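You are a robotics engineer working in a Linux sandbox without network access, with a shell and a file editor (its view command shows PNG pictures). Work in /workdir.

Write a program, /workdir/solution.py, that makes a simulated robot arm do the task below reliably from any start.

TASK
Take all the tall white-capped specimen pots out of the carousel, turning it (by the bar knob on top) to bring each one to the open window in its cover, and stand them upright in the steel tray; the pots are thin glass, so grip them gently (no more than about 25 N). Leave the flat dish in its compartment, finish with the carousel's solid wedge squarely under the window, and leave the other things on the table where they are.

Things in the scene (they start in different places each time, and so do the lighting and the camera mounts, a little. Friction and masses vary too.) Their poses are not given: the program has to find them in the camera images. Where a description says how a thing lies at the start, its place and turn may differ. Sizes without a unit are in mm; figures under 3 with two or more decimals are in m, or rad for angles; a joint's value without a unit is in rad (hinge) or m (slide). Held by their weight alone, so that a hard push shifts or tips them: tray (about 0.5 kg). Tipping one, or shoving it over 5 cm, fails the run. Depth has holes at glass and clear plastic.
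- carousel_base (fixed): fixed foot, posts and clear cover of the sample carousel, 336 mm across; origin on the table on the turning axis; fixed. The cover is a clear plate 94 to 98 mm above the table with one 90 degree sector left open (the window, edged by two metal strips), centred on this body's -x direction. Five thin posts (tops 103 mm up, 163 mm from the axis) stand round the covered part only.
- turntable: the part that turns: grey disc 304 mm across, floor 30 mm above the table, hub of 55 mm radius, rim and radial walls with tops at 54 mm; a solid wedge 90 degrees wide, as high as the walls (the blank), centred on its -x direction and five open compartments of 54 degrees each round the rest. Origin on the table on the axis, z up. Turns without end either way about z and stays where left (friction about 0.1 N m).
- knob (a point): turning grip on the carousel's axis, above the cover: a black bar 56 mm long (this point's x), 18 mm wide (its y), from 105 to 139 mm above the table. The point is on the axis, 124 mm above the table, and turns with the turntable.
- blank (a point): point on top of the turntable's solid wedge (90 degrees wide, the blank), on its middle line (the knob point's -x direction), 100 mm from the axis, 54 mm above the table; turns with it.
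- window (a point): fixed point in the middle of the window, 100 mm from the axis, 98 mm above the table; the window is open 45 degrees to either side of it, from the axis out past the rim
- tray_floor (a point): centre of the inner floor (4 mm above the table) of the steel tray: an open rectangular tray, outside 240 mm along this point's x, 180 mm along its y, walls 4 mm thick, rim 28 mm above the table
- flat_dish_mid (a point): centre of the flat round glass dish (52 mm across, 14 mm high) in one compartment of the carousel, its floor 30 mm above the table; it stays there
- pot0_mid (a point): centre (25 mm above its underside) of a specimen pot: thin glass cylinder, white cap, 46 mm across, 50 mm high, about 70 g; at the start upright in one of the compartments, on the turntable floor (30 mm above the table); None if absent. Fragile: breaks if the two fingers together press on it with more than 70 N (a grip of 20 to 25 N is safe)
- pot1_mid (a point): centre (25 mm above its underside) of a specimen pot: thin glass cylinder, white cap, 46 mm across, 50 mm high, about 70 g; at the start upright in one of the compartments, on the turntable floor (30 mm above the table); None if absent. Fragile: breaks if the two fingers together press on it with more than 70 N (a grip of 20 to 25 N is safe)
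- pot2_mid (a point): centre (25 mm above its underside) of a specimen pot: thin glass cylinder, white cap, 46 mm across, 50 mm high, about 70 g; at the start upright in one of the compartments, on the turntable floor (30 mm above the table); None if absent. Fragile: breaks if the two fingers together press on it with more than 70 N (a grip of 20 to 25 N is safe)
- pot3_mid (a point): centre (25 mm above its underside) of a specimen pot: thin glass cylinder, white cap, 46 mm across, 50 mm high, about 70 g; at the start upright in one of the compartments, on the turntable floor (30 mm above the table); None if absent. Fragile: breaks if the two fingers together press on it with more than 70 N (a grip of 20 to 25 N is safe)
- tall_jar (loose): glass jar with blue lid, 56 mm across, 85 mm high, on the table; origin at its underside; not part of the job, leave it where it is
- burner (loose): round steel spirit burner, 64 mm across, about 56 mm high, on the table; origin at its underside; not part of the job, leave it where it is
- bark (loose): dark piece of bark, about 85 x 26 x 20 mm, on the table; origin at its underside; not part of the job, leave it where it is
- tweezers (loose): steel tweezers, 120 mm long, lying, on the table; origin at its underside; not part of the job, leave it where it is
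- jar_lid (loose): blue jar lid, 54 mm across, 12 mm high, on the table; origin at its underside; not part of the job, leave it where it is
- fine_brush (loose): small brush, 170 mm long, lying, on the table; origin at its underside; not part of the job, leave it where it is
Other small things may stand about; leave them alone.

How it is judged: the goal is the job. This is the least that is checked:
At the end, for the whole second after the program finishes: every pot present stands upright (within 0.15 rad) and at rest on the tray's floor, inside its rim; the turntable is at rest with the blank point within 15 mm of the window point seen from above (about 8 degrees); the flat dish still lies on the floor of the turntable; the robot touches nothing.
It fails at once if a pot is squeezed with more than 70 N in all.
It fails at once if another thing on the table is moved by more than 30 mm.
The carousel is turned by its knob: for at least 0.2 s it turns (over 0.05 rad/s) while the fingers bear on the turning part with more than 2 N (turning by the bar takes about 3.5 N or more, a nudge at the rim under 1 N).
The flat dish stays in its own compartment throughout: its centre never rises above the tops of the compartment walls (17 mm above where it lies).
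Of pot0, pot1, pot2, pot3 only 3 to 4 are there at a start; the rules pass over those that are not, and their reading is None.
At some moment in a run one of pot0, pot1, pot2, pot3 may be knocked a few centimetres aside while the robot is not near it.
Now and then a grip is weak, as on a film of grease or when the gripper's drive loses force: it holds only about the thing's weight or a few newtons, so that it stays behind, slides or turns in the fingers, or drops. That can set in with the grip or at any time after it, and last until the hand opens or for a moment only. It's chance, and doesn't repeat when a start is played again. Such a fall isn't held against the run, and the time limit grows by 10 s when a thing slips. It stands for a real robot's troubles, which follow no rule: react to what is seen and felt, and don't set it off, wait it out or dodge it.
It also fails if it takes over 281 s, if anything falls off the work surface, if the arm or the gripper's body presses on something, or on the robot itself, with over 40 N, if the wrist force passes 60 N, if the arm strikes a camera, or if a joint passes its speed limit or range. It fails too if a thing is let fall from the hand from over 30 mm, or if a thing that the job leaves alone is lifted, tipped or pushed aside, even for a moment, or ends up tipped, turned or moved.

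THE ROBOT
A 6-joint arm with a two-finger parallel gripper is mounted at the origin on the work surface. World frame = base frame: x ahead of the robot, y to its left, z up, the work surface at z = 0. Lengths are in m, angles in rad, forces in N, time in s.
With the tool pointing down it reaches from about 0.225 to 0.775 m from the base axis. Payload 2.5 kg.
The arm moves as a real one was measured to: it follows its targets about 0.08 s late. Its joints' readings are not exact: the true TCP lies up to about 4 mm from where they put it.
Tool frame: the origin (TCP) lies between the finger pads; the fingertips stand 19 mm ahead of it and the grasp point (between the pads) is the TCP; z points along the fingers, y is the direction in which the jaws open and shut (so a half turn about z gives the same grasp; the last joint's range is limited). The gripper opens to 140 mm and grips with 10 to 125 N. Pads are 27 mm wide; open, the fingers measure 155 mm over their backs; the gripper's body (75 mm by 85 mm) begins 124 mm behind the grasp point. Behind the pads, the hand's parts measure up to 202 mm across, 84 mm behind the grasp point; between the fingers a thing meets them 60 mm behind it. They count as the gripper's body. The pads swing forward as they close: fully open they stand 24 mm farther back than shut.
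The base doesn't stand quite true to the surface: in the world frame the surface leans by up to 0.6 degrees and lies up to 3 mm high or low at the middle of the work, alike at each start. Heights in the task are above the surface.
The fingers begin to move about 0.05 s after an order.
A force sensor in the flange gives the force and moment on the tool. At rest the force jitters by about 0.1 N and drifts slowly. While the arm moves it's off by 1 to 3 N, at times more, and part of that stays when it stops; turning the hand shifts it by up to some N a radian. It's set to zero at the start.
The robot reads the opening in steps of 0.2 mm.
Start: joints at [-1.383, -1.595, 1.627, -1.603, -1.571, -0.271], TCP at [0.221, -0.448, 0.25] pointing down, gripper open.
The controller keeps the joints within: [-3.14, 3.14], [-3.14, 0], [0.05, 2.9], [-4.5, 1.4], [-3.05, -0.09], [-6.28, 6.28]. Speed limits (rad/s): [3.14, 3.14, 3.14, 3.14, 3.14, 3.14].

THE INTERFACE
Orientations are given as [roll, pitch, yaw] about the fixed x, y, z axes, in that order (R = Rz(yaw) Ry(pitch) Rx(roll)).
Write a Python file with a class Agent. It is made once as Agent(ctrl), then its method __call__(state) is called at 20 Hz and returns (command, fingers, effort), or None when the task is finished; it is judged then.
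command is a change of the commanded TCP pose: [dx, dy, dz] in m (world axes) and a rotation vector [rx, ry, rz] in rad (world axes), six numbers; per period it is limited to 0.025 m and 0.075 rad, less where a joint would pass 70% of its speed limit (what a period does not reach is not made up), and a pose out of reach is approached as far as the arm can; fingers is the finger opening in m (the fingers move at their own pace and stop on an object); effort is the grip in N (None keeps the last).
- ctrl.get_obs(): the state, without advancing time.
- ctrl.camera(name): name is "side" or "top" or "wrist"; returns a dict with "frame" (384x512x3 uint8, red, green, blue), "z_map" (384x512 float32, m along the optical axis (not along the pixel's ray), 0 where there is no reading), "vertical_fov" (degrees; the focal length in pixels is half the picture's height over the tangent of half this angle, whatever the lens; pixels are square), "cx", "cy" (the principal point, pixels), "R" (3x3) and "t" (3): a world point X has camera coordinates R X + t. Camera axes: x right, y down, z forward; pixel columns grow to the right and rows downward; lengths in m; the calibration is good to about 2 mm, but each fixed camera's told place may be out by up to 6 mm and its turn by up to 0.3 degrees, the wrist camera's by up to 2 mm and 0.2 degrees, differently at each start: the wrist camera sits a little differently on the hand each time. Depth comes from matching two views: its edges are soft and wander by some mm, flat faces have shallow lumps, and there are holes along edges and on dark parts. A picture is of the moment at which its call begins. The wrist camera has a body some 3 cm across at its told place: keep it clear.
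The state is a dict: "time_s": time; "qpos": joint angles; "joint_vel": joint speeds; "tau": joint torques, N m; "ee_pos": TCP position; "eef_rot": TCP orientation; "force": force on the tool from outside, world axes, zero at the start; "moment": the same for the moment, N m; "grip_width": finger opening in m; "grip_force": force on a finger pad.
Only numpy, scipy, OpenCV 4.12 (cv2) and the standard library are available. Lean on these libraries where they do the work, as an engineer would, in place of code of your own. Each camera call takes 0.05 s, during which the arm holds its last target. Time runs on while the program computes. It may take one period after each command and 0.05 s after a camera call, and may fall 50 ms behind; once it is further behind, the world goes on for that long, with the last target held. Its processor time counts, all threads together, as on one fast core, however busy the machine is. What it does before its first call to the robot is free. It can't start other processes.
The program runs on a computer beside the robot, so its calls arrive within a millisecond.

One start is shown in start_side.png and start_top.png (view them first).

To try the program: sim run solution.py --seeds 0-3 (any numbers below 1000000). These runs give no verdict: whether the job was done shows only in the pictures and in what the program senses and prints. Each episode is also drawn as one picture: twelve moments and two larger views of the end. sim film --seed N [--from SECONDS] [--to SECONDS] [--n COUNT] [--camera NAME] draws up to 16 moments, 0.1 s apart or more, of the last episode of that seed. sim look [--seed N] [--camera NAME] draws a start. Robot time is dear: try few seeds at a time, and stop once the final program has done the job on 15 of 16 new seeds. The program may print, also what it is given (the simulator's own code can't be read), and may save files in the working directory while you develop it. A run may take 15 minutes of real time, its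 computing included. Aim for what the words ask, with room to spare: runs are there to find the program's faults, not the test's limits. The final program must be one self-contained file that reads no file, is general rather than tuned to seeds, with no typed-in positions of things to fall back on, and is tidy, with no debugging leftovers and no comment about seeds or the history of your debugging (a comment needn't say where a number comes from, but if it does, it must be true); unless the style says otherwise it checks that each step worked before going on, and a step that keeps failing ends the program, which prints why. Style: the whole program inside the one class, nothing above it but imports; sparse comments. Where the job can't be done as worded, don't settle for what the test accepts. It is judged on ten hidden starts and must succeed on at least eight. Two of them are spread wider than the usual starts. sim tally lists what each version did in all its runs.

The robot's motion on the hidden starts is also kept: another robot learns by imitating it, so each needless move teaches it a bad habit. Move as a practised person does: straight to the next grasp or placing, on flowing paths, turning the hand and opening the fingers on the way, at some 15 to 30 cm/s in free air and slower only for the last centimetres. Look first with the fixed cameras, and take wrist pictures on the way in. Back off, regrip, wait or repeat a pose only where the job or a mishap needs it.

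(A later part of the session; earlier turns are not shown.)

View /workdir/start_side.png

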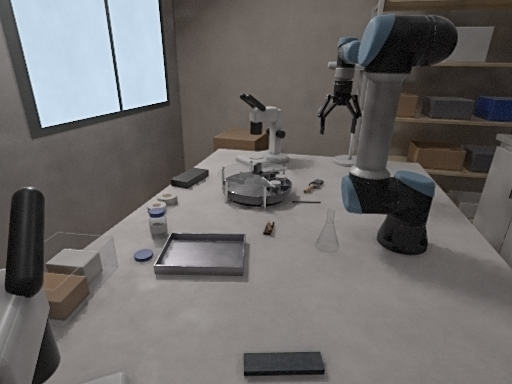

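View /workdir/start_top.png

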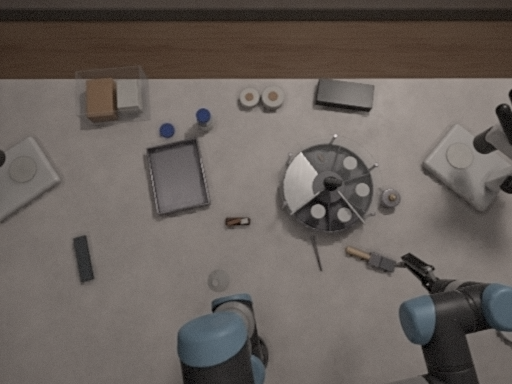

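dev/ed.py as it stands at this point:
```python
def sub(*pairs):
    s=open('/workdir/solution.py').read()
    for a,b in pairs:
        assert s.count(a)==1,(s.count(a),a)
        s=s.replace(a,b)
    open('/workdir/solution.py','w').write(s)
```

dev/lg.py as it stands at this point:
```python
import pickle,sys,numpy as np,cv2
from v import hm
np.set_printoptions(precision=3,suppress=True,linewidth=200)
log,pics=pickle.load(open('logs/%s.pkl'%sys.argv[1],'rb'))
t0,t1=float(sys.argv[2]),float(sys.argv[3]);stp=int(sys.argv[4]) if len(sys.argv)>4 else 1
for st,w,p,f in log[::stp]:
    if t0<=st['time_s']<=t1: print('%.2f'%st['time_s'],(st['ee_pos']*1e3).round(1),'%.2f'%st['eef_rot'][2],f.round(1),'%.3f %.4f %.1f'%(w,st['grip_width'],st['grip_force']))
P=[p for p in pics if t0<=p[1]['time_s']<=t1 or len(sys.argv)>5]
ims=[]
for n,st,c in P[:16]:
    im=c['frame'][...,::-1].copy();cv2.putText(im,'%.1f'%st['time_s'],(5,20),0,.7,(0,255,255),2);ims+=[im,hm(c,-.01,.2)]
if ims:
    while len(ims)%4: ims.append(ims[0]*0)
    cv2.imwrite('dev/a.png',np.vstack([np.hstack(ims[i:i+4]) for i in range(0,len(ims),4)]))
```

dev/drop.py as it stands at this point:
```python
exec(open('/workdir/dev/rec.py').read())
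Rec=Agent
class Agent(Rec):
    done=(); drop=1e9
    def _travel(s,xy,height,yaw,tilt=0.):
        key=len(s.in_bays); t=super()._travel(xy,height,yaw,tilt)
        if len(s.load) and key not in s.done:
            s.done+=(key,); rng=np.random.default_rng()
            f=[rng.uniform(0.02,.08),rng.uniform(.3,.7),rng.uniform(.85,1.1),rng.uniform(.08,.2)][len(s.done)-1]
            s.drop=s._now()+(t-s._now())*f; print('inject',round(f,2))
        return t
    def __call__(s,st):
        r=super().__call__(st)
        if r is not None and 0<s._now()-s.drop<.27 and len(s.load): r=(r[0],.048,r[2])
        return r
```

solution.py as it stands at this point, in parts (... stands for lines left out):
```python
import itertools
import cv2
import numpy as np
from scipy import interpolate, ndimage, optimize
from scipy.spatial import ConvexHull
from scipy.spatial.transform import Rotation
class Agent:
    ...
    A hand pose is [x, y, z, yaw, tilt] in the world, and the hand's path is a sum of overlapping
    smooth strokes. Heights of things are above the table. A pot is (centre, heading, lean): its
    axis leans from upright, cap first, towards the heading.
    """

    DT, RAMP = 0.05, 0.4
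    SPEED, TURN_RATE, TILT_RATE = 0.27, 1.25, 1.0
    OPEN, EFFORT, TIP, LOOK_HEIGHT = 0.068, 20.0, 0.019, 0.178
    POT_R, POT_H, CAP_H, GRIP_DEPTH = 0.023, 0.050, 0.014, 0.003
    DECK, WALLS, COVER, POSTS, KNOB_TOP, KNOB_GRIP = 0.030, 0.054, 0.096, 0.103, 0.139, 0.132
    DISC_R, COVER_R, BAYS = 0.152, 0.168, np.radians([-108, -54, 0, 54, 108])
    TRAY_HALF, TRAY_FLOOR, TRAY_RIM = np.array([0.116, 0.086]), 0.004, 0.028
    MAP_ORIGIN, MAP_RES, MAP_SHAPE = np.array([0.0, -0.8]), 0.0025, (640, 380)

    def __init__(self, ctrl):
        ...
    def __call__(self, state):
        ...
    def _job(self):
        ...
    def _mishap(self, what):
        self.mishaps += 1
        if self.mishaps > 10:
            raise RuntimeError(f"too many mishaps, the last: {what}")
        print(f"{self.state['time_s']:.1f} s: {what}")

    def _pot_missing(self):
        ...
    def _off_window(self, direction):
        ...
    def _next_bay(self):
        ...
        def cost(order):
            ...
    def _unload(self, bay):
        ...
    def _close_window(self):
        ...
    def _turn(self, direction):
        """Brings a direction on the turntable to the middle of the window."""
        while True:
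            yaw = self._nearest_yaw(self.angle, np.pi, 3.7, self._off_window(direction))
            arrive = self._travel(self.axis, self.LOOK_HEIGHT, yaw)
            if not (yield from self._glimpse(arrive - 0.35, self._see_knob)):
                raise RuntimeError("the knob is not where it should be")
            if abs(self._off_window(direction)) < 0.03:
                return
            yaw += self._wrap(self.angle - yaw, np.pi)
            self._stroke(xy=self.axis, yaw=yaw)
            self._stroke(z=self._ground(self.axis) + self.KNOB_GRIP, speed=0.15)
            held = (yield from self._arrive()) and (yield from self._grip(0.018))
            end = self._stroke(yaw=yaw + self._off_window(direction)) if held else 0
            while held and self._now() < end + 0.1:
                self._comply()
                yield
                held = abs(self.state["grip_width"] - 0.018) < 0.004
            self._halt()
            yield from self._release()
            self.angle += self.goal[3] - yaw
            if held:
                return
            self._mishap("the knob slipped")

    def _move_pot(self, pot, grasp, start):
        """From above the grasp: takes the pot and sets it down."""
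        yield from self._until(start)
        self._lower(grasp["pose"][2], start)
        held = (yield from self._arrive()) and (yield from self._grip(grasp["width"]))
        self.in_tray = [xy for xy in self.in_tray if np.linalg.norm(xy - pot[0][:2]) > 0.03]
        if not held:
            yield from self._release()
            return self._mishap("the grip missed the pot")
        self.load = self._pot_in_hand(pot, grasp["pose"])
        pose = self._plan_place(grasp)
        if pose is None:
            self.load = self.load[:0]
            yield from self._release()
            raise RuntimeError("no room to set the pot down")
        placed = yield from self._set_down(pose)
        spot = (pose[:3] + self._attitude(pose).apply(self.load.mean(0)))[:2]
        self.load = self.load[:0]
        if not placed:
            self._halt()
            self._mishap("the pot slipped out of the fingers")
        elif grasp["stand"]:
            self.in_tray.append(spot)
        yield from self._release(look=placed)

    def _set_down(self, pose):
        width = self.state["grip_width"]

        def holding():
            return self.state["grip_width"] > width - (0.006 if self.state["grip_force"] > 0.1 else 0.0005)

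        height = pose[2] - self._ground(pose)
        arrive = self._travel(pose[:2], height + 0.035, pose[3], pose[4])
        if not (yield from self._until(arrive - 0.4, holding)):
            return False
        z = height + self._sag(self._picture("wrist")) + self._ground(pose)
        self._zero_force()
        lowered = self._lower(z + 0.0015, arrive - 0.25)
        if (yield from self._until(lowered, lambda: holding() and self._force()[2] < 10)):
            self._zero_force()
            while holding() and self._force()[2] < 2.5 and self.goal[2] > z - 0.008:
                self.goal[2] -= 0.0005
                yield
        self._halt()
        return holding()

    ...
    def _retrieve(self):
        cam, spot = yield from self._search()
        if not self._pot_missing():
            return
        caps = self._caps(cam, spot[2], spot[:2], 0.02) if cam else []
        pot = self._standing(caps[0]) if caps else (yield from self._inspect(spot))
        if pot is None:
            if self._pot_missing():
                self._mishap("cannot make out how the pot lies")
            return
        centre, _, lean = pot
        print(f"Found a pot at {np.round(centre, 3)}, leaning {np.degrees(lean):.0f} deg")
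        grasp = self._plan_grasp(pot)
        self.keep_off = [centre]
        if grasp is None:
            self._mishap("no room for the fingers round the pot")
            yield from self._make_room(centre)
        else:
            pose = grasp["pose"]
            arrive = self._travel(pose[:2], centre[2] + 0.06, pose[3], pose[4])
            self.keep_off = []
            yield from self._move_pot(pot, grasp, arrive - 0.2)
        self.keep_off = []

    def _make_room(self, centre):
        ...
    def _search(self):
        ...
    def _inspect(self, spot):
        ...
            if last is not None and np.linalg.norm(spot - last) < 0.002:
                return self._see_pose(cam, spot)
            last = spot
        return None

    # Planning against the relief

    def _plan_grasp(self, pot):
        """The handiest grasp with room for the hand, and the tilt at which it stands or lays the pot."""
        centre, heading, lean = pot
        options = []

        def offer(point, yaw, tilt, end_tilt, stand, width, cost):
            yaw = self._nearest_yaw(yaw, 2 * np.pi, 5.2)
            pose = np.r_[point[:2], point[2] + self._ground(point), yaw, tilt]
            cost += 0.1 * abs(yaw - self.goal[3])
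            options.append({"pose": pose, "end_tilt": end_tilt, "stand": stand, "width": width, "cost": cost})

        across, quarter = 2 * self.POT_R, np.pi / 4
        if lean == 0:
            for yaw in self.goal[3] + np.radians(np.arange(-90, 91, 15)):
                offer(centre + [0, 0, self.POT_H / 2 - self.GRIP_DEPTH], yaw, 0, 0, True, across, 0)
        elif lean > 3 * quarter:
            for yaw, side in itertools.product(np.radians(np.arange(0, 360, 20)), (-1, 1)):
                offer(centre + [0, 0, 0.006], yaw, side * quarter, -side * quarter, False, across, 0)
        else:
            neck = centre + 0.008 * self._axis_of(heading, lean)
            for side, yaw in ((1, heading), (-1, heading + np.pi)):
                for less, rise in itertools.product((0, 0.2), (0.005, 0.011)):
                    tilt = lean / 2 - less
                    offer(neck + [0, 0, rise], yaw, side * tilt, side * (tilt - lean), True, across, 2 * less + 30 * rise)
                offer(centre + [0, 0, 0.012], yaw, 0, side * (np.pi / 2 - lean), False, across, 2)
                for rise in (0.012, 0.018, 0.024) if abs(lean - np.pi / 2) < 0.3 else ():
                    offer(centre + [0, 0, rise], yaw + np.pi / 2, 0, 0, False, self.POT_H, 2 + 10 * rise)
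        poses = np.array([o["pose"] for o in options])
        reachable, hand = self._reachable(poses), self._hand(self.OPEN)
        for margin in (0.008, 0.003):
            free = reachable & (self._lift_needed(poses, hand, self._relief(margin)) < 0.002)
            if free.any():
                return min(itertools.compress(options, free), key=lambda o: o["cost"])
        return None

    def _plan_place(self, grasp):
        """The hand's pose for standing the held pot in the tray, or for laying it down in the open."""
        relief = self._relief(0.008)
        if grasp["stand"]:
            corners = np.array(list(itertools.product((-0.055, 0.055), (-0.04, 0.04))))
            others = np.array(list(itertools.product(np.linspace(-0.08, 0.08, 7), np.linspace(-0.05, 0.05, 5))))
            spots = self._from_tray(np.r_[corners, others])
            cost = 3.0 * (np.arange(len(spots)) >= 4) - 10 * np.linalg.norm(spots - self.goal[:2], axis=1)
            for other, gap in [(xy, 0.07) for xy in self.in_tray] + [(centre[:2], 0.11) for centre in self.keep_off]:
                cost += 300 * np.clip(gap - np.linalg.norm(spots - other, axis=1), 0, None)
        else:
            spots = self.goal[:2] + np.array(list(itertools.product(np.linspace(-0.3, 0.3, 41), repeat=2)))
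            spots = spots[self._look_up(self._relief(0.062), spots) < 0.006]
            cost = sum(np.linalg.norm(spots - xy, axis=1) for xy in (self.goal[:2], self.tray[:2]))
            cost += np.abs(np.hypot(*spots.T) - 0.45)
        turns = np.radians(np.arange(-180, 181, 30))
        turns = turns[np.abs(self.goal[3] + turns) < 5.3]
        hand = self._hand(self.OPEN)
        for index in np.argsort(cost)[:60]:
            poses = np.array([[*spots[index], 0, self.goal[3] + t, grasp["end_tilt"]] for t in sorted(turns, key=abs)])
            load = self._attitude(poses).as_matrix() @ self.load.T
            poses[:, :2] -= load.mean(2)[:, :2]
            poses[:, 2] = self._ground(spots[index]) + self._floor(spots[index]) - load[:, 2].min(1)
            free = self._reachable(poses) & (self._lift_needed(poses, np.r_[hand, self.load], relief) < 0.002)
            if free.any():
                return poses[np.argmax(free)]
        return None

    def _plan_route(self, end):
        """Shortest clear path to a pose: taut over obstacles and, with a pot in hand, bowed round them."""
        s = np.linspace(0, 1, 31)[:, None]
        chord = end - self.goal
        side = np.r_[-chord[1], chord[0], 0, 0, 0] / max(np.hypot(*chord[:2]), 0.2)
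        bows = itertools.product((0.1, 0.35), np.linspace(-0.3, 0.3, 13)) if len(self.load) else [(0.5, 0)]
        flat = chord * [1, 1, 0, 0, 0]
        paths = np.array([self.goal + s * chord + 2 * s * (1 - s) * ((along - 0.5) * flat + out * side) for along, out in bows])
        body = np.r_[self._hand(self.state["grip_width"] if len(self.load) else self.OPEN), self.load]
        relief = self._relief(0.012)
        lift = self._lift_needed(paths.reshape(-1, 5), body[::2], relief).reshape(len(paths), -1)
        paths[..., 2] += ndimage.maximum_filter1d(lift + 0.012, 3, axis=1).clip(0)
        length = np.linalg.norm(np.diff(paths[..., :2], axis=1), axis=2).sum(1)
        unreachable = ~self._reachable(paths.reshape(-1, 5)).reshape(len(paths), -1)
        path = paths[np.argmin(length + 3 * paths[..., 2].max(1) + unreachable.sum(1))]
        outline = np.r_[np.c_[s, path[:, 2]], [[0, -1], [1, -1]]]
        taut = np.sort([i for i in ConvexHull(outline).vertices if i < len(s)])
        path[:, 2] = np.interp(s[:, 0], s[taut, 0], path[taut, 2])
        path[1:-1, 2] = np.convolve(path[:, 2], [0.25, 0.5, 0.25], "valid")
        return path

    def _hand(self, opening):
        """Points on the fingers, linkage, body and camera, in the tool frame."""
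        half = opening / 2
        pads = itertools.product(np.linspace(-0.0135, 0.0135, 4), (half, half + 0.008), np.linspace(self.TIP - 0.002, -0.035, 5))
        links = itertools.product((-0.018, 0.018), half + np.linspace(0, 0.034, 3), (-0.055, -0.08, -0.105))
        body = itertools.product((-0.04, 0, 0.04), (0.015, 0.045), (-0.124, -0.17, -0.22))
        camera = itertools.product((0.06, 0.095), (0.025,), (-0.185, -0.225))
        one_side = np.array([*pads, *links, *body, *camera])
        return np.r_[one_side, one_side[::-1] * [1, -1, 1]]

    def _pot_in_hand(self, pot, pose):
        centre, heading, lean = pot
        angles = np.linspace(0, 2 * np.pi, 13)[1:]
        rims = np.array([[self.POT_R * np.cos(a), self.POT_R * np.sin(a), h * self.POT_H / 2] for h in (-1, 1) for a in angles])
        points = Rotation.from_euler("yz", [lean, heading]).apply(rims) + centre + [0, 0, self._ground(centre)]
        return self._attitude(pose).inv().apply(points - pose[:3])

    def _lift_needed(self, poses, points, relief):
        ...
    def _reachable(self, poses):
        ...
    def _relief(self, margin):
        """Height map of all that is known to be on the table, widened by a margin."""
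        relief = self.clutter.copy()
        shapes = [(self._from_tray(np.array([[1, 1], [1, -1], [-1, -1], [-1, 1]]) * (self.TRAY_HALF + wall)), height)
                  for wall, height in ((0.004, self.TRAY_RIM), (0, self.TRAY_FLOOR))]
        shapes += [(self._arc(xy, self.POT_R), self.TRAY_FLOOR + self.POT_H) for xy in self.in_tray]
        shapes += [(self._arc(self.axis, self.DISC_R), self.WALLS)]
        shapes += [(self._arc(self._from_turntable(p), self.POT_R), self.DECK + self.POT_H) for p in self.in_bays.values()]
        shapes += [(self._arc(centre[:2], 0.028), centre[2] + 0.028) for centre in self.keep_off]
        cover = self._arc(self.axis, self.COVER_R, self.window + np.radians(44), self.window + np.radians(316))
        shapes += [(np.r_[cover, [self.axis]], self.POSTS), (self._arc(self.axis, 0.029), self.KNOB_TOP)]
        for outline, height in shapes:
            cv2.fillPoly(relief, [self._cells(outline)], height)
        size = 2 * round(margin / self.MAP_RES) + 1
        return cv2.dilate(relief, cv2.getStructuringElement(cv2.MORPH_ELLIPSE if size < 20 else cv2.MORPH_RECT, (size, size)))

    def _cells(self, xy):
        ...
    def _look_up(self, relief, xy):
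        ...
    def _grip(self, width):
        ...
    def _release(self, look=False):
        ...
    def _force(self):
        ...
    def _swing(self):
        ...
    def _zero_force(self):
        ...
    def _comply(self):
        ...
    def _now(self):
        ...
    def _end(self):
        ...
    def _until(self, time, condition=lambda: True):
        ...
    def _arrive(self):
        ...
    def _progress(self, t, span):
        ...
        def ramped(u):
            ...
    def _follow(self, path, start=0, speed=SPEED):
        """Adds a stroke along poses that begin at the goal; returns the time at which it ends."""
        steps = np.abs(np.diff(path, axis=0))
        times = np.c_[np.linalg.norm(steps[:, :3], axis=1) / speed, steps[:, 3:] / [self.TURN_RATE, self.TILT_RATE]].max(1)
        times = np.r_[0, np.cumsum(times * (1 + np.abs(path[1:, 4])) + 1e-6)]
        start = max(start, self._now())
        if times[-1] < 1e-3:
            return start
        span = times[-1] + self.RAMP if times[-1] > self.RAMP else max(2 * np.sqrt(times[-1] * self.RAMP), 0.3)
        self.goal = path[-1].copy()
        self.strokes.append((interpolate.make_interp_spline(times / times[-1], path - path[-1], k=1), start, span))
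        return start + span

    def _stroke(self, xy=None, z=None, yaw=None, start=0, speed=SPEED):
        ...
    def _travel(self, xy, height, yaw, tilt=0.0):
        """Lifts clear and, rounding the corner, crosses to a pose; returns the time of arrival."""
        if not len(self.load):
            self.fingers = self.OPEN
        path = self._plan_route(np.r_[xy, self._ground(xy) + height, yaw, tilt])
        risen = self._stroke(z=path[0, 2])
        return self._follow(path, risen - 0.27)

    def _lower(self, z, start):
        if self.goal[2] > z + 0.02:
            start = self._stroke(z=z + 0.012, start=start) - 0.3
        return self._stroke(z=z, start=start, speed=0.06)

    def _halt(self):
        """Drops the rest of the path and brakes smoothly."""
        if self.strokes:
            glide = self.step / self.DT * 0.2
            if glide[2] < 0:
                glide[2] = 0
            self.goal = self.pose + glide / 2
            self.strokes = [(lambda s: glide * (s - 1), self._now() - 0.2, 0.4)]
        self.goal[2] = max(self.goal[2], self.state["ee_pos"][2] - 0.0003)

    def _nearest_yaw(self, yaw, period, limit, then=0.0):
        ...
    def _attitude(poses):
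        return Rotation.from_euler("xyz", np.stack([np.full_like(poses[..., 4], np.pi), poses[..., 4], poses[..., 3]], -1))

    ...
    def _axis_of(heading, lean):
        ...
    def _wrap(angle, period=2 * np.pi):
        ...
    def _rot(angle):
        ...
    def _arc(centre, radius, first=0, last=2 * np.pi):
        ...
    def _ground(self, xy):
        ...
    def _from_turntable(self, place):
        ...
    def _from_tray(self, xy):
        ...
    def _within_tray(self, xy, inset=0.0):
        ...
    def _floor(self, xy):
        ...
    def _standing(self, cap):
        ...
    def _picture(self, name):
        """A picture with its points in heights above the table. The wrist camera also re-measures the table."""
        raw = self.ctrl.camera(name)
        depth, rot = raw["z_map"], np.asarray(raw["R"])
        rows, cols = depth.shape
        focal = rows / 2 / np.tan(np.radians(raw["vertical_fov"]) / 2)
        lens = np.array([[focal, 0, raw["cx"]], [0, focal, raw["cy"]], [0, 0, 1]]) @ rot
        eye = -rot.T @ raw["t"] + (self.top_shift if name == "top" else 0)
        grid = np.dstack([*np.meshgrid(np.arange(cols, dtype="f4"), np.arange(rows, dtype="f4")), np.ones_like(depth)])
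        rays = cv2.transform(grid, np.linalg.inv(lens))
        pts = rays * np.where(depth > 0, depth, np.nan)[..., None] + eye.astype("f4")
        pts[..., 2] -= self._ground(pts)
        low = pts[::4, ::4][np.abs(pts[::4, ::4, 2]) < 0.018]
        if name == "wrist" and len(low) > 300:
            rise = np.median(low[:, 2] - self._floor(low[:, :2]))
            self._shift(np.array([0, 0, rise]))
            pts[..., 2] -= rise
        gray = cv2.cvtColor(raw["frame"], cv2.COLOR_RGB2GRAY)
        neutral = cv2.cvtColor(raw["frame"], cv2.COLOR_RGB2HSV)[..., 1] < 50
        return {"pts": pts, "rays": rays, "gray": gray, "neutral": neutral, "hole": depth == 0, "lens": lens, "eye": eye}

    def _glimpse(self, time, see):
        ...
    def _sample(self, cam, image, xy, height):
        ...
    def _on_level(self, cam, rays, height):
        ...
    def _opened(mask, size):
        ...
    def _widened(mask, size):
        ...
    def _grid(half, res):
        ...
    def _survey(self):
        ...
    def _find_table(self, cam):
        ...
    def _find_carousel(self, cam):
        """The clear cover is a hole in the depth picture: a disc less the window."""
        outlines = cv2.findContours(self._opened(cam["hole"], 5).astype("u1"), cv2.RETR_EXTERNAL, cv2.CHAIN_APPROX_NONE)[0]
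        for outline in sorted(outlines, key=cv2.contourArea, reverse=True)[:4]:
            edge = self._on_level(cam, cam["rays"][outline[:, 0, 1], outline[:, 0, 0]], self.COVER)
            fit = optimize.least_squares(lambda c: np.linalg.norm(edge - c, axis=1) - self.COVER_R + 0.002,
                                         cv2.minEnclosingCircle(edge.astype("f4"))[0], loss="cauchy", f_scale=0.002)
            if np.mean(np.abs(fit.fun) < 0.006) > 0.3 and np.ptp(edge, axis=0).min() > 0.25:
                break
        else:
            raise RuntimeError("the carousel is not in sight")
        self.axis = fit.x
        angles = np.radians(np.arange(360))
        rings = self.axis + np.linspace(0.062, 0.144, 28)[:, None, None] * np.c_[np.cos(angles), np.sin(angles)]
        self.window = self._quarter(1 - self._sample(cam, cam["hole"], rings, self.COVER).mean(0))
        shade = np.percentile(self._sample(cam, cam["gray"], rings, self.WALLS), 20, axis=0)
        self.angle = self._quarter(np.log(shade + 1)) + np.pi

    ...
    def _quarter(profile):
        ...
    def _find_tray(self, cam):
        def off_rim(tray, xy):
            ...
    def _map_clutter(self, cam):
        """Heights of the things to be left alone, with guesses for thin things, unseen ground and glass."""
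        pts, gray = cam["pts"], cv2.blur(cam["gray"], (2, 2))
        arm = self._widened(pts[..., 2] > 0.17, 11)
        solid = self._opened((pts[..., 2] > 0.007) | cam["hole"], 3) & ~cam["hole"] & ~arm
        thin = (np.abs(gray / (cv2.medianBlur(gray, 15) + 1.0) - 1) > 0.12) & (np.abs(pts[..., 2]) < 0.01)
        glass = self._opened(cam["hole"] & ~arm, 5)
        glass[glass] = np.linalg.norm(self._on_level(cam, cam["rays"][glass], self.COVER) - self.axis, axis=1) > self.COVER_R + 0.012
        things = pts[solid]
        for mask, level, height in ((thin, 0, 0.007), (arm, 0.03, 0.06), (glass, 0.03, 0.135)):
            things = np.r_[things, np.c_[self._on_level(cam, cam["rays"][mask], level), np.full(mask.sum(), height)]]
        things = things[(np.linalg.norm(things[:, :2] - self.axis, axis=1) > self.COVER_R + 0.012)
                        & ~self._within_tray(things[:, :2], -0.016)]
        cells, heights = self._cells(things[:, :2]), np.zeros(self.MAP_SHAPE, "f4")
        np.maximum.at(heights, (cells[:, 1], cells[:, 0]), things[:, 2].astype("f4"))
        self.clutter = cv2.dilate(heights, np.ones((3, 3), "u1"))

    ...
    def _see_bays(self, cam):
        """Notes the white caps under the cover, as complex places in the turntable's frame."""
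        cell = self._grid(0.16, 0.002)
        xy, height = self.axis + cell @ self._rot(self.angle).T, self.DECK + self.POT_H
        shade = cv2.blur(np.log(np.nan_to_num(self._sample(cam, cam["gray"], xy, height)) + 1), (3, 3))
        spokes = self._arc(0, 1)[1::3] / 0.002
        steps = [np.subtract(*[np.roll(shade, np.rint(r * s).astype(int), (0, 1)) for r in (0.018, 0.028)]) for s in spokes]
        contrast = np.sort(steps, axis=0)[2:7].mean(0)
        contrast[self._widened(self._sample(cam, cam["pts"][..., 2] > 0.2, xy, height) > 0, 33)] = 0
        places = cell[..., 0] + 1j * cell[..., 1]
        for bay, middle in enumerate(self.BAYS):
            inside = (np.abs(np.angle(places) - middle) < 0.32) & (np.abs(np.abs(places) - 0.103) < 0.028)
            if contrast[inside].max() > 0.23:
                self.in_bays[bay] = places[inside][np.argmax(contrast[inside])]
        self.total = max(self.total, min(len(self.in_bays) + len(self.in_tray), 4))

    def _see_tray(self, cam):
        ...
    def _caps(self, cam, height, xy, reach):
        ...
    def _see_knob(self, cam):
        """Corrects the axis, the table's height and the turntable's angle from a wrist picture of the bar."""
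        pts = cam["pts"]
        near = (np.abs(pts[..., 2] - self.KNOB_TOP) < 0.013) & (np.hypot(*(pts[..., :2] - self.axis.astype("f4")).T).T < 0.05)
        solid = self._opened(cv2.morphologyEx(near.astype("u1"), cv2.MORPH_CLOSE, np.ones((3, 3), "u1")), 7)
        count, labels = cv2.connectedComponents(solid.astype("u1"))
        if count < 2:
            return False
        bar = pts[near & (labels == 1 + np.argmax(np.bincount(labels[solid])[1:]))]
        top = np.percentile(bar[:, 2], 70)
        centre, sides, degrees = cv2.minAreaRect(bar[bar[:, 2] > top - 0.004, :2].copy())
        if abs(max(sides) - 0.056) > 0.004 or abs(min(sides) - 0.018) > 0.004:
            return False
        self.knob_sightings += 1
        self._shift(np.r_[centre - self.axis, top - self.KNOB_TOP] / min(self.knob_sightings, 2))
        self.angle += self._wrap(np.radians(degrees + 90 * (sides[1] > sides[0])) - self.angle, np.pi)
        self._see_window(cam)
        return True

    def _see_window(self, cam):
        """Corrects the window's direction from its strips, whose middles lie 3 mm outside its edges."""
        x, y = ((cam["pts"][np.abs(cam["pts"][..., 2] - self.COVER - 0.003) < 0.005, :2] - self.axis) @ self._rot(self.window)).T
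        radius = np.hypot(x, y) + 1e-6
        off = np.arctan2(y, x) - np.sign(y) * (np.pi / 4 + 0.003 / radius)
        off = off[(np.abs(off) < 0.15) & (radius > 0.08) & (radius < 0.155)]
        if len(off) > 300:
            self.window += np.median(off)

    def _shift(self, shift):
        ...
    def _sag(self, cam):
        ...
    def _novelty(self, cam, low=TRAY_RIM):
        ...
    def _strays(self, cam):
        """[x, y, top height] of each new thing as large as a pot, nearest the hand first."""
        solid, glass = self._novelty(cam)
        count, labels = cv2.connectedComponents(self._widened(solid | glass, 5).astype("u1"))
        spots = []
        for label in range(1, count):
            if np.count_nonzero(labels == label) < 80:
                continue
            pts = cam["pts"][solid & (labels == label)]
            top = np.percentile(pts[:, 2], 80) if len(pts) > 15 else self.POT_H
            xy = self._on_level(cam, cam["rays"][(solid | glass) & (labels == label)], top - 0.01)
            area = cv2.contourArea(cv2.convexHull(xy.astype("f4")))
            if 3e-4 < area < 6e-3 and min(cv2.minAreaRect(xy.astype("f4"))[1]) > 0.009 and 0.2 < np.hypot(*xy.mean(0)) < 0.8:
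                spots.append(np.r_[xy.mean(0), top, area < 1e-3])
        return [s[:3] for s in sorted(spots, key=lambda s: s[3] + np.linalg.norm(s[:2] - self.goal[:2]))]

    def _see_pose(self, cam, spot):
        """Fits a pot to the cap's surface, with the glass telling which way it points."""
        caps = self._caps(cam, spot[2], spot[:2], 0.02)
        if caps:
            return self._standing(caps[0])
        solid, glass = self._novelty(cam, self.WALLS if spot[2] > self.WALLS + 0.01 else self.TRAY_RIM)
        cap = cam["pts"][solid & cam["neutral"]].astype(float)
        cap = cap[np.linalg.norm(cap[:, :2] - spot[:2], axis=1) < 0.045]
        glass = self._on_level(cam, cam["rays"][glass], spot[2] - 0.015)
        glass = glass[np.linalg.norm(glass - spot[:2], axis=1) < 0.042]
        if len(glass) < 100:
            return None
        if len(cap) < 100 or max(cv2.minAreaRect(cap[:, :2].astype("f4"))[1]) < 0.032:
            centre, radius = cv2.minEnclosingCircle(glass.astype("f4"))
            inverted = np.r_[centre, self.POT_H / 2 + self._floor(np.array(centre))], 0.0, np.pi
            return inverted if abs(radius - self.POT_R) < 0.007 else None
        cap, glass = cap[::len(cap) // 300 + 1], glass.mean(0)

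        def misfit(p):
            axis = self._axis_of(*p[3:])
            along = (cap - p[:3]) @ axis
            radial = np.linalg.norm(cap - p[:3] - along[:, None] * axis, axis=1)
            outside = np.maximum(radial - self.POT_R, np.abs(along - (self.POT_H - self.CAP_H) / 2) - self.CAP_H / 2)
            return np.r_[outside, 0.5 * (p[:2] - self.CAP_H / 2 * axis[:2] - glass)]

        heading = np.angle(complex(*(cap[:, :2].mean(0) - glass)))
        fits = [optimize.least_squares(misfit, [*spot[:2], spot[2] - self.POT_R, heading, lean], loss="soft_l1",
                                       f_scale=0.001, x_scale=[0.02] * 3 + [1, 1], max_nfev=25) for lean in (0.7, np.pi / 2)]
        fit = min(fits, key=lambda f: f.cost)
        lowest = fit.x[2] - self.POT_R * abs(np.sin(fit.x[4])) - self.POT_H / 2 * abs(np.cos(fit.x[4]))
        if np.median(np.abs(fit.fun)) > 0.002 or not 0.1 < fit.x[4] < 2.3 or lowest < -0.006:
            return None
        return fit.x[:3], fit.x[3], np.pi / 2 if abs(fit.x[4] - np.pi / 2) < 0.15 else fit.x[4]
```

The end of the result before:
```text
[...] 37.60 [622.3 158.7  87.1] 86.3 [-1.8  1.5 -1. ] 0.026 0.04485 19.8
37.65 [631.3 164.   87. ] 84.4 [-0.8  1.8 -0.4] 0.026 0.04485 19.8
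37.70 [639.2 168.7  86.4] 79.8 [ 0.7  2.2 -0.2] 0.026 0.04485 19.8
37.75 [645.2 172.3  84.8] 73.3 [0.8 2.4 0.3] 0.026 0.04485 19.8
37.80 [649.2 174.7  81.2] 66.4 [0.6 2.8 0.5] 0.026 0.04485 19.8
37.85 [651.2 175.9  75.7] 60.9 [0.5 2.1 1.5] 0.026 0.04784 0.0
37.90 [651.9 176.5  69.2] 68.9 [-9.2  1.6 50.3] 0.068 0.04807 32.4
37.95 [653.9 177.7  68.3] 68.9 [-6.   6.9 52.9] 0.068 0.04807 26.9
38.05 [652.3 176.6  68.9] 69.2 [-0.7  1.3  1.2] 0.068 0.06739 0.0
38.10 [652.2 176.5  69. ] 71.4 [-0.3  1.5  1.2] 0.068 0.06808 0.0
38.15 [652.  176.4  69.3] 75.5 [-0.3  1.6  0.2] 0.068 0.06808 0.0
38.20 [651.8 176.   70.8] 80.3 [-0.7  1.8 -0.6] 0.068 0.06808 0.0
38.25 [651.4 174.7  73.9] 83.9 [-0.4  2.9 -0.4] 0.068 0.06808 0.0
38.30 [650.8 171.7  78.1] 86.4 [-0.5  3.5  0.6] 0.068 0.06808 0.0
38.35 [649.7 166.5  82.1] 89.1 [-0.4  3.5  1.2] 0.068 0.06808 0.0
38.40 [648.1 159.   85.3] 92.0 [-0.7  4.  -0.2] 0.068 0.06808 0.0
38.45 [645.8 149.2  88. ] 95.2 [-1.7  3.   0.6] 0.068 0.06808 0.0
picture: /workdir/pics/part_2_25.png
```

```bash
cd /workdir; cat > dev/e9.py <<'E'
from ed import sub
sub(("lowered = self._lower(z + 0.0015, arrive - 0.25)","lowered = self._stroke(z=z + 0.0015, speed=0.055)"),
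("self._until(arrive - 0.4, holding)","self._until(arrive - 0.45, holding)"),
('''self.state["ee_pos"][2] - 0.0003)''','''self.state["ee_pos"][2] + 2e-4 * (max(self._force()[2], 8) - 10))'''),
('"""Drops the rest of the path and brakes smoothly."""','"""Drops the rest of the path: brakes smoothly, sinks no further and backs off a hard contact."""'),
('''            self._halt()
            self._mishap("the pot slipped''','''            self._mishap("the pot slipped'''),
('''self._until(arrive - 0.45, holding)):
            return False''','''self._until(arrive - 0.45, holding)):
            self._halt()
            return False'''),
('''        self._lower(grasp["pose"][2], start)
''','''        near = self._stroke(z=grasp["pose"][2] + 0.012)
        self._stroke(z=grasp["pose"][2], start=near - 0.3, speed=0.06)
'''),
('''    def _lower(self, z, start):
        if self.goal[2] > z + 0.02:
            start = self._stroke(z=z + 0.012, start=start) - 0.3
        return self._stroke(z=z, start=start, speed=0.06)

''',''),
# line lengths
('''                    offer(neck + [0, 0, rise], yaw, side * tilt, side * (tilt - lean), True, across, 2 * less + 30 * rise)''',
'''                    offer(neck + [0, 0, rise], yaw, side * tilt, side * (tilt - lean), True, across, cost)'''),
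("tilt = lean / 2 - less\n","tilt, cost = lean / 2 - less, 2 * less + 30 * rise\n"),
('''        paths = np.array([self.goal + s * chord + 2 * s * (1 - s) * ((along - 0.5) * flat + out * side) for along, out in bows])
''','''        bulges = np.array([(along - 0.5) * flat + out * side for along, out in bows])
        paths = self.goal + s * chord + 2 * s * (1 - s) * bulges[:, None]
'''),
('''(half, half + 0.008), np.linspace(self.TIP - 0.002, -0.035, 5))''','''(half, half + 0.008), np.linspace(0.017, -0.035, 5))'''),
("OPEN, EFFORT, TIP, LOOK_HEIGHT = 0.068, 20.0, 0.019, 0.178","OPEN, EFFORT, LOOK_HEIGHT = 0.068, 20.0, 0.178"),
('''        rims = np.array([[self.POT_R * np.cos(a), self.POT_R * np.sin(a), h * self.POT_H / 2] for h in (-1, 1) for a in angles])
''','''        rims = np.array([[np.cos(a), np.sin(a), end] for end in (-0.5, 0.5) for a in angles])
        rims *= [self.POT_R, self.POT_R, self.POT_H]
'''),
('''self.DECK + self.POT_H) for p in self.in_bays.values()]''','''self.DECK + self.POT_H)
                   for p in self.in_bays.values()]'''),
('''        return cv2.dilate(relief, cv2.getStructuringElement(cv2.MORPH_ELLIPSE if size < 20 else cv2.MORPH_RECT, (size, size)))
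''','''        form = cv2.MORPH_ELLIPSE if size < 20 else cv2.MORPH_RECT
        return cv2.dilate(relief, cv2.getStructuringElement(form, (size, size)))
'''),
('''        times = np.c_[np.linalg.norm(steps[:, :3], axis=1) / speed, steps[:, 3:] / [self.TURN_RATE, self.TILT_RATE]].max(1)
        times = np.r_[0, np.cumsum(times * (''','''        times = np.c_[np.linalg.norm(steps[:, :3], axis=1), steps[:, 3:]] / [speed, self.TURN_RATE, self.TILT_RATE]
        times = np.r_[0, np.cumsum(times.max(1) * ('''),
('''np.stack([np.full_like(poses[..., 4], np.pi), poses[..., 4], poses[..., 3]], -1))''','''poses[..., [2, 4, 3]] * [0, 1, 1] + [np.pi, 0, 0])'''),
('''        return {"pts": pts, "rays": rays, "gray": gray, "neutral": neutral, "hole": depth == 0, "lens": lens, "eye": eye}''',
'''        return dict(pts=pts, rays=rays, gray=gray, neutral=neutral, hole=depth == 0, lens=lens, eye=eye)'''),
('''        outlines = cv2.findContours(self._opened(cam["hole"], 5).astype("u1"), cv2''','''        holes = self._opened(cam["hole"], 5).astype("u1")
        outlines = cv2.findContours(holes, cv2'''),
('''        glass[glass] = np.linalg.norm(self._on_level(cam, cam["rays"][glass], self.COVER) - self.axis, axis=1) > self.COVER_R + 0.012
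''','''        on_cover = self._on_level(cam, cam["rays"][glass], self.COVER)
        glass[glass] = np.linalg.norm(on_cover - self.axis, axis=1) > self.COVER_R + 0.012
'''),
('''        steps = [np.subtract(*[np.roll(shade, np.rint(r * s).astype(int), (0, 1)) for r in (0.018, 0.028)]) for s in spokes]
''','''        steps = [np.subtract(*[np.roll(shade, np.rint(r * spoke).astype(int), (0, 1)) for r in (0.018, 0.028)])
                 for spoke in spokes]
'''),
('''        near = (np.abs(pts[..., 2] - self.KNOB_TOP) < 0.013) & (np.hypot(*(pts[..., :2] - self.axis.astype("f4")).T).T < 0.05)
''','''        near = np.abs(pts[..., 2] - self.KNOB_TOP) < 0.013
        near[near] = np.linalg.norm(pts[near][:, :2] - self.axis, axis=1) < 0.05
'''),
('''        x, y = ((cam["pts"][np.abs(cam["pts"][..., 2] - self.COVER - 0.003) < 0.005, :2] - self.axis) @ self._rot(self.window)).T
''','''        strips = cam["pts"][np.abs(cam["pts"][..., 2] - self.COVER - 0.003) < 0.005, :2]
        x, y = ((strips - self.axis) @ self._rot(self.window)).T
'''),
('''            if 3e-4 < area < 6e-3 and min(cv2.minAreaRect(xy.astype("f4"))[1]) > 0.009 and 0.2''','''            breadth = min(cv2.minAreaRect(xy.astype("f4"))[1])
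            if 3e-4 < area < 6e-3 and breadth > 0.009 and 0.2'''),
('''max_nfev=25) for lean in (0.7, np.pi / 2)]''','''max_nfev=25)
                for lean in (0.7, np.pi / 2)]'''),
)
E
python3 dev/e9.py; awk 'length>120{print NR": "$0}' solution.py
sed -i 's/f=\[rng.*\]\[len(s.done)-1\]/f=rng.uniform(.85,1.12)/' dev/drop.py; grep -n "f=" dev/drop.py; sim run dev/drop.py --seeds 25-26; sim tally | tail -2
```

```text
9:            f=rng.uniform(.85,1.12)
seed 25: ran (42.2 s)
  peaks (forces smoothed over 0.04 s; joint_speed as a share of its limit): {'wrist_N': 30.48, 'joint_speed': 0.45}
  printed:
    LOG 17886_8482
    inject 1.04
    inject 1.05
    inject 1.1
    inject 1.05
    Done: 4 pots in the tray, blank 0.1 deg off the window
seed 26: ran (36.1 s)
  peaks (forces smoothed over 0.04 s; joint_speed as a share of its limit): {'wrist_N': 29.65, 'joint_speed': 0.49}
  printed:
    LOG 17886_8484
    inject 0.92
    5.5 s: the pot slipped out of the fingers
    inject 1.08
    inject 0.9
    28.7 s: the pot slipped out of the fingers
    Done: 3 pots in the tray, blank 0.9 deg off the window
seed 25 drawn, picture: /workdir/pics/film_39_25.png
seed 26 drawn, picture: /workdir/pics/film_39_26.png
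2 run
version 10, dev/drop.py: 2 runs, on seeds 25-26; peak wrist force 30 N, highest fall 31 mm, largest shift of a thing to be left alone 0 mm
The program as it stands hasn't run.
```

```bash
cd /workdir; cat > dev/drop.py <<'E'
exec(open('/workdir/dev/rec.py').read())
Rec=Agent
class Agent(Rec):
    done=(); drop=1e9; k=0
    def _travel(s,xy,height,yaw,tilt=0.):
        key=len(s.in_bays); t=super()._travel(xy,height,yaw,tilt)
        if len(s.load) and key not in s.done:
            s.done+=(key,); f=np.random.default_rng().uniform(.17,.3) if len(s.done)%2 else np.random.default_rng().uniform(.55,.8)
            s.drop=s._now()+(t-s._now())*f; print('inject',round(f,2))
        return t
    def _comply(s):
        s.k+=1; super()._comply()
    def __call__(s,st):
        r=super().__call__(st)
        if r is not None and 0<s._now()-s.drop<.2 and len(s.load): r=(r[0],.06,r[2])
        if r is not None and 8<=s.k<=12 and s.fingers==0: r=(r[0],.035,r[2])
        if s.fingers>0 and 8<=s.k<=12: s.k=13
        return r
E
sim run dev/drop.py --seeds 14,27,28; sim tally | tail -2
```

```text
seed 14: ran (110.55 s)
  peaks (forces smoothed over 0.04 s; joint_speed as a share of its limit): {'wrist_N': 14.35, 'joint_speed': 0.52}
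  printed:
    LOG 18037_12390
    inject 0.24
    3.5 s: the pot slipped out of the fingers
    Found a pot at [ 0.325 -0.224  0.022], leaning 90 deg
    Found a pot at [ 0.489 -0.015  0.022], leaning 90 deg
    23.6 s: the knob slipped
    inject 0.56
    30.5 s: the pot slipped out of the fingers
    Found a pot at [0.318 0.093 0.022], leaning 90 deg
    inject 0.2
    49.1 s: the pot slipped out of the fingers
    Found a pot at [ 0.304 -0.14   0.022], leaning 90 deg
    Found a pot at [ 0.318 -0.064  0.023], leaning 90 deg
    59.7 s: the pot slipped out of the fingers
    Found a pot at [ 0.318 -0.065  0.023], leaning 90 deg
    Found a pot at [ 0.318 -0.066  0.023], leaning 90 deg
    Found a pot at [ 0.317 -0.065  0.022], leaning 90 deg
    Found a pot at [ 0.318 -0.064  0.022], leaning 90 deg
    Found a pot at [0.498 0.07  0.022], leaning 90 deg
    inject 0.76
    99.5 s: the pot slipped out of the fingers
    Found a pot at [0.443 0.108 0.025], leaning 0 deg
    Done: 4 pots in the tray, blank 0.2 deg off the window
seed 27: ran (72.95 s)
  peaks (forces smoothed over 0.04 s; joint_speed as a share of its limit): {'wrist_N': 14.53, 'joint_speed': 0.53}
  printed:
    LOG 18038_12388
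    3.7 s: the knob slipped
    inject 0.18
    8.8 s: the pot slipped out of the fingers
    Found a pot at [ 0.498 -0.068  0.055], leaning 0 deg
    inject 0.63
    22.5 s: the pot slipped out of the fingers
    Found a pot at [0.506 0.201 0.025], leaning 0 deg
    inject 0.3
    34.4 s: the pot slipped out of the fingers
    Found a pot at [ 0.429 -0.024  0.022], leaning 90 deg
    inject 0.67
    55.9 s: the pot slipped out of the fingers
    Found a pot at [0.36  0.188 0.02 ], leaning 90 deg
    Done: 4 pots in the tray, blank 0.5 deg off the window
seed 28: ran (81.35 s)
  peaks (forces smoothed over 0.04 s; joint_speed as a share of its limit): {'wrist_N': 17.53, 'joint_speed': 0.45}
  printed:
    LOG 18038_12387
    4.0 s: the knob slipped
    inject 0.2
    9.8 s: the pot slipped out of the fingers
    Found a pot at [0.44  0.034 0.055], leaning 0 deg
    inject 0.69
    22.7 s: the pot slipped out of the fingers
    Found a pot at [0.473 0.293 0.026], leaning 90 deg
    inject 0.28
    39.9 s: the pot slipped out of the fingers
    Found a pot at [0.463 0.042 0.056], leaning 0 deg
    inject 0.75
    52.8 s: the pot slipped out of the fingers
    Found a pot at [0.46  0.257 0.026], leaning 90 deg
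    54.6 s: no room for the fingers round the pot
    Found a pot at [0.459 0.257 0.025], leaning 90 deg
    Found a pot at [0.325 0.224 0.024], leaning 90 deg
    Done: 4 pots in the tray, blank 1.0 deg off the window
seed 14 drawn, picture: /workdir/pics/film_42_14.png
seed 27 drawn, picture: /workdir/pics/film_42_27.png
seed 28 drawn, picture: /workdir/pics/film_42_28.png
3 run
version 11, dev/drop.py: 3 runs, on seeds 14,27-28; peak wrist force 18 N, highest fall 30 mm, largest shift of a thing to be left alone 92 mm
The program as it stands hasn't run.
```

```bash
cd /workdir; sim film --seed 14 --from 2.8 --to 13 --n 12 --camera top; python3 - <<'E'
import pickle,cv2,numpy as np
r=[]
for n in('18037_12390','18038_12388','18038_12387'):
    log,p=pickle.load(open('/workdir/logs/%s.pkl'%n,'rb'));T=[x[2]['frame'][60:330,100:460,::-1] for x in p if x[0]=='top']
    r.append(np.vstack([T[0],T[1],T[-1]]))
cv2.imwrite('/workdir/dev/a.png',cv2.resize(np.hstack(r),None,fx=1.5,fy=1.5))
E
```

View /workdir/dev/a.png

```text
picture: /workdir/pics/part_3_14.png
```

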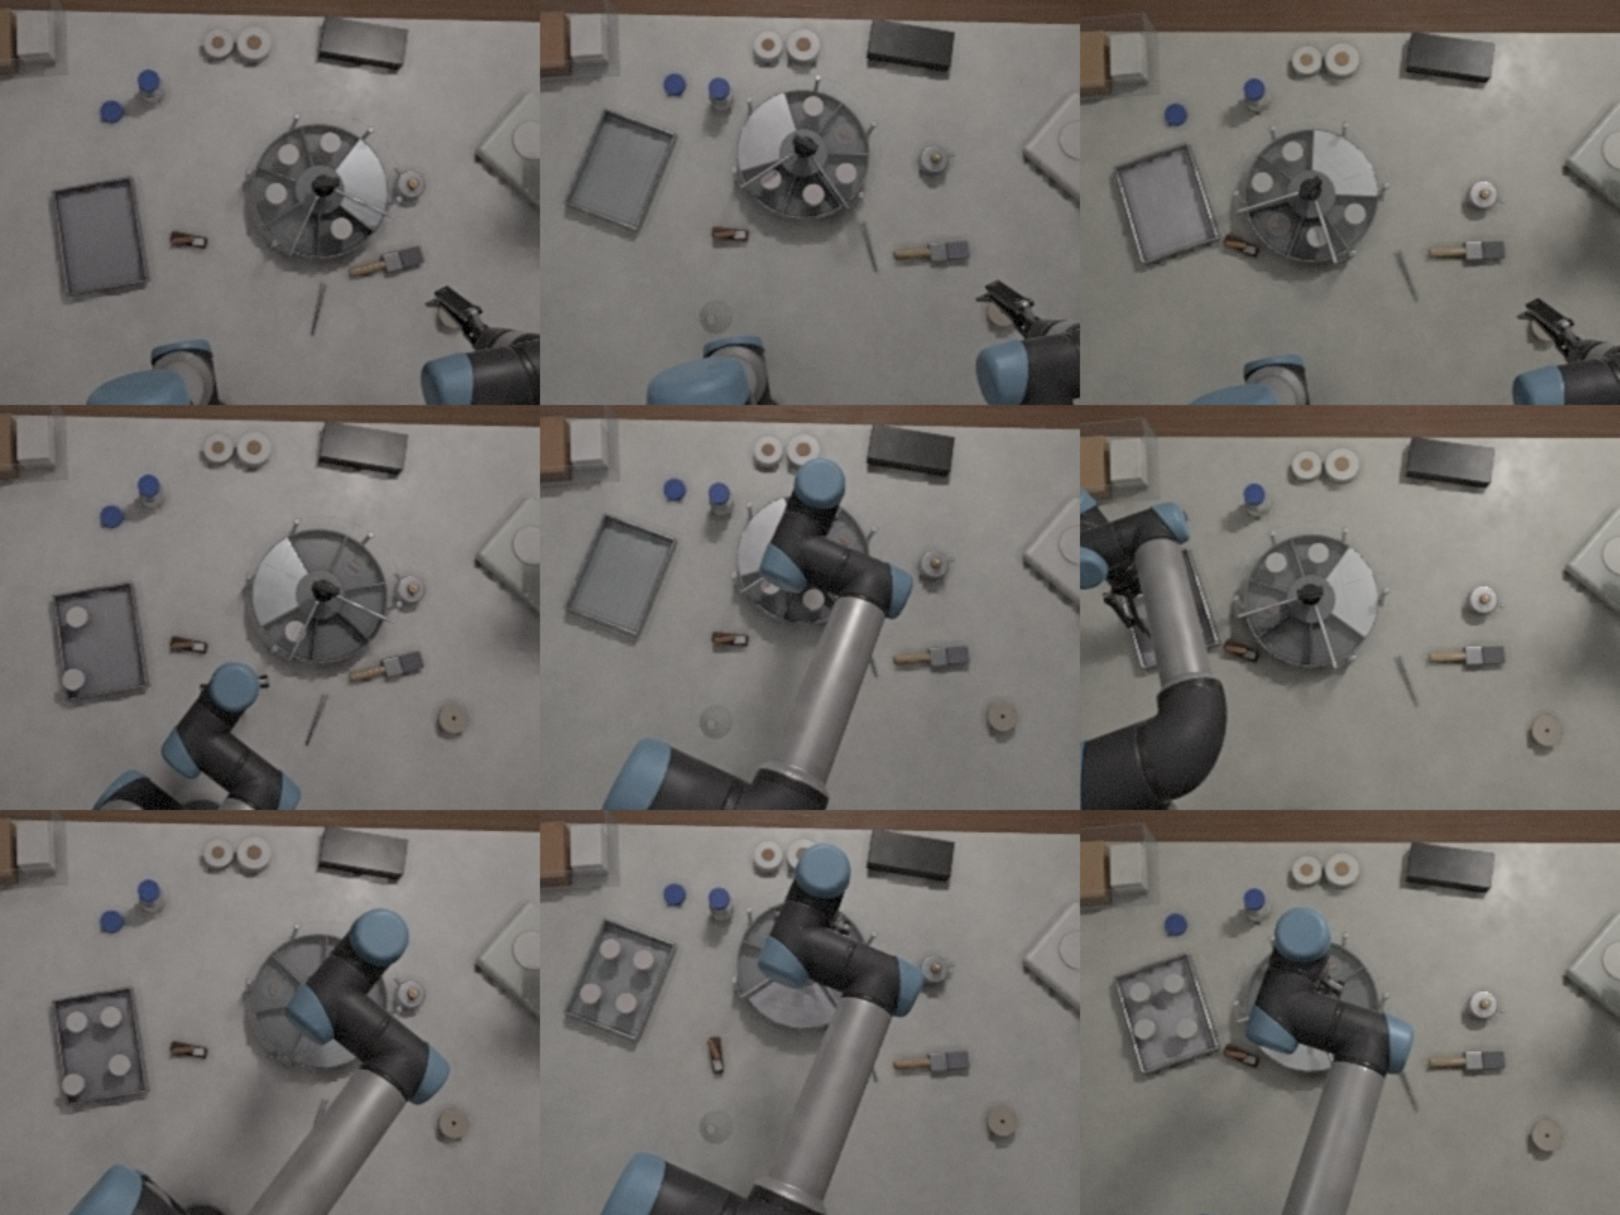

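```bash
cd /workdir; cat > dev/e10.py <<'E'
from ed import sub
sub(('''            if free.any():
                return poses[np.argmax(free)]
        return None
''','''            for pose, points in zip(poses[free], load[free]):
                if grasp["stand"] or self._can_be_stood(spots[index], points.T):
                    return pose
        return None

    def _can_be_stood(self, xy, rims):
        base, cap = rims.reshape(2, -1, 3).mean(1)
        lying = np.r_[xy, self._floor(xy) + self.POT_R], np.arctan2(*(cap - base)[1::-1]), np.pi / 2
        grasp = self._plan_grasp(lying, margins=(0.015,))
        return grasp is not None and grasp["stand"]
'''),
("def _plan_grasp(self, pot):","def _plan_grasp(self, pot, margins=(0.008, 0.003)):"),
("for margin in (0.008, 0.003):","for margin in margins:"),
('''        print(f"Found a pot at {np.round(centre, 3)}, leaning {np.degrees(lean):.0f} deg")
''','''        self._mishap(f"a pot has to be fetched from {np.round(centre, 3)}, leaning {np.degrees(lean):.0f} deg")
'''),
('''            self._mishap("no room for the fingers round the pot")
''',''),
("self.mishaps > 10","self.mishaps > 16"),
("cost += np.abs(np.hypot(*spots.T) - 0.45)","cost += 2 * np.abs(np.hypot(*spots.T) - 0.45)"),
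)
E
python3 dev/e10.py; python3 dev/lg.py 18037_12390 57.8 60 2 | cut -c1-100; sim film --seed 27 --from 55.4 --to 56.5 --n 12 --camera side
```

View /workdir/pics/part_4_27.png

```text
57.90 [276.4 -74.4 159.8] 0.23 [ 0.5 -0.2  1.4] 0.068 0.0681 0.0
58.00 [277.  -74.3 158.8] 0.23 [ 0.4 -0.7  2.1] 0.068 0.0681 0.0
58.10 [280.5 -73.7 152.3] 0.22 [-1.2 -0.   3.8] 0.068 0.0681 0.0
58.20 [288.2 -72.  137.5] 0.22 [ 0.5 -0.6  2.6] 0.068 0.0681 0.0
58.30 [298.6 -69.5 116.8] 0.20 [ 0.1 -0.5  1.9] 0.068 0.0681 0.0
58.40 [308.5 -66.8  96.7] 0.19 [0. 0. 0.] 0.068 0.0681 0.0
58.50 [315.1 -65.   82.9] 0.18 [0.7 0.2 0.2] 0.068 0.0681 0.0
58.60 [318.  -64.6  72.8] 0.18 [1.1 0.2 1.3] 0.068 0.0681 0.0
58.70 [318.5 -64.6  59.3] 0.18 [ 1.1 -0.3  2.9] 0.068 0.0681 0.0
58.80 [318.2 -64.4  45. ] 0.18 [ 0.1 -0.6 -0.4] 0.068 0.0681 0.0
58.90 [318.1 -64.3  36.5] 0.18 [ 0.1 -0.3  0.1] 0.068 0.0681 0.0
59.00 [318.2 -64.4  32.2] 0.18 [-0.1 -0.4  0.3] 0.068 0.0681 0.0
59.10 [318.2 -64.4  30. ] 0.18 [-0.  -0.8  0.8] 0.068 0.0681 0.0
59.20 [318.3 -64.4  29.5] 0.18 [-0.  -0.3  0.2] 0.026 0.0681 0.0
59.35 [318.5 -64.6  29.6] 0.18 [0. 0. 0.] 0.026 0.0446 20.3
59.50 [318.3 -64.4  29.9] 0.18 [ 0.2  0.4 -4.6] 0.026 0.0446 20.1
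59.60 [317.9 -64.2  35.5] 0.18 [-0.1  0.7 -5.5] 0.026 0.0453 7.7
59.70 [318.4 -64.5  48.1] 0.18 [ 0.4 -0.3  0.7] 0.068 0.0384 2.6
59.80 [318.6 -64.6  56.9] 0.18 [ 0.7  0.  -2.6] 0.068 0.0398 0.0
59.90 [318.5 -64.6  61.5] 0.18 [ 0.7  0.7 -2.2] 0.068 0.0649 0.0
60.00 [318.3 -64.4  63.7] 0.18 [-0.2  0.2 -4.4] 0.068 0.0681 0.0
picture: /workdir/pics/part_4_27.png
```

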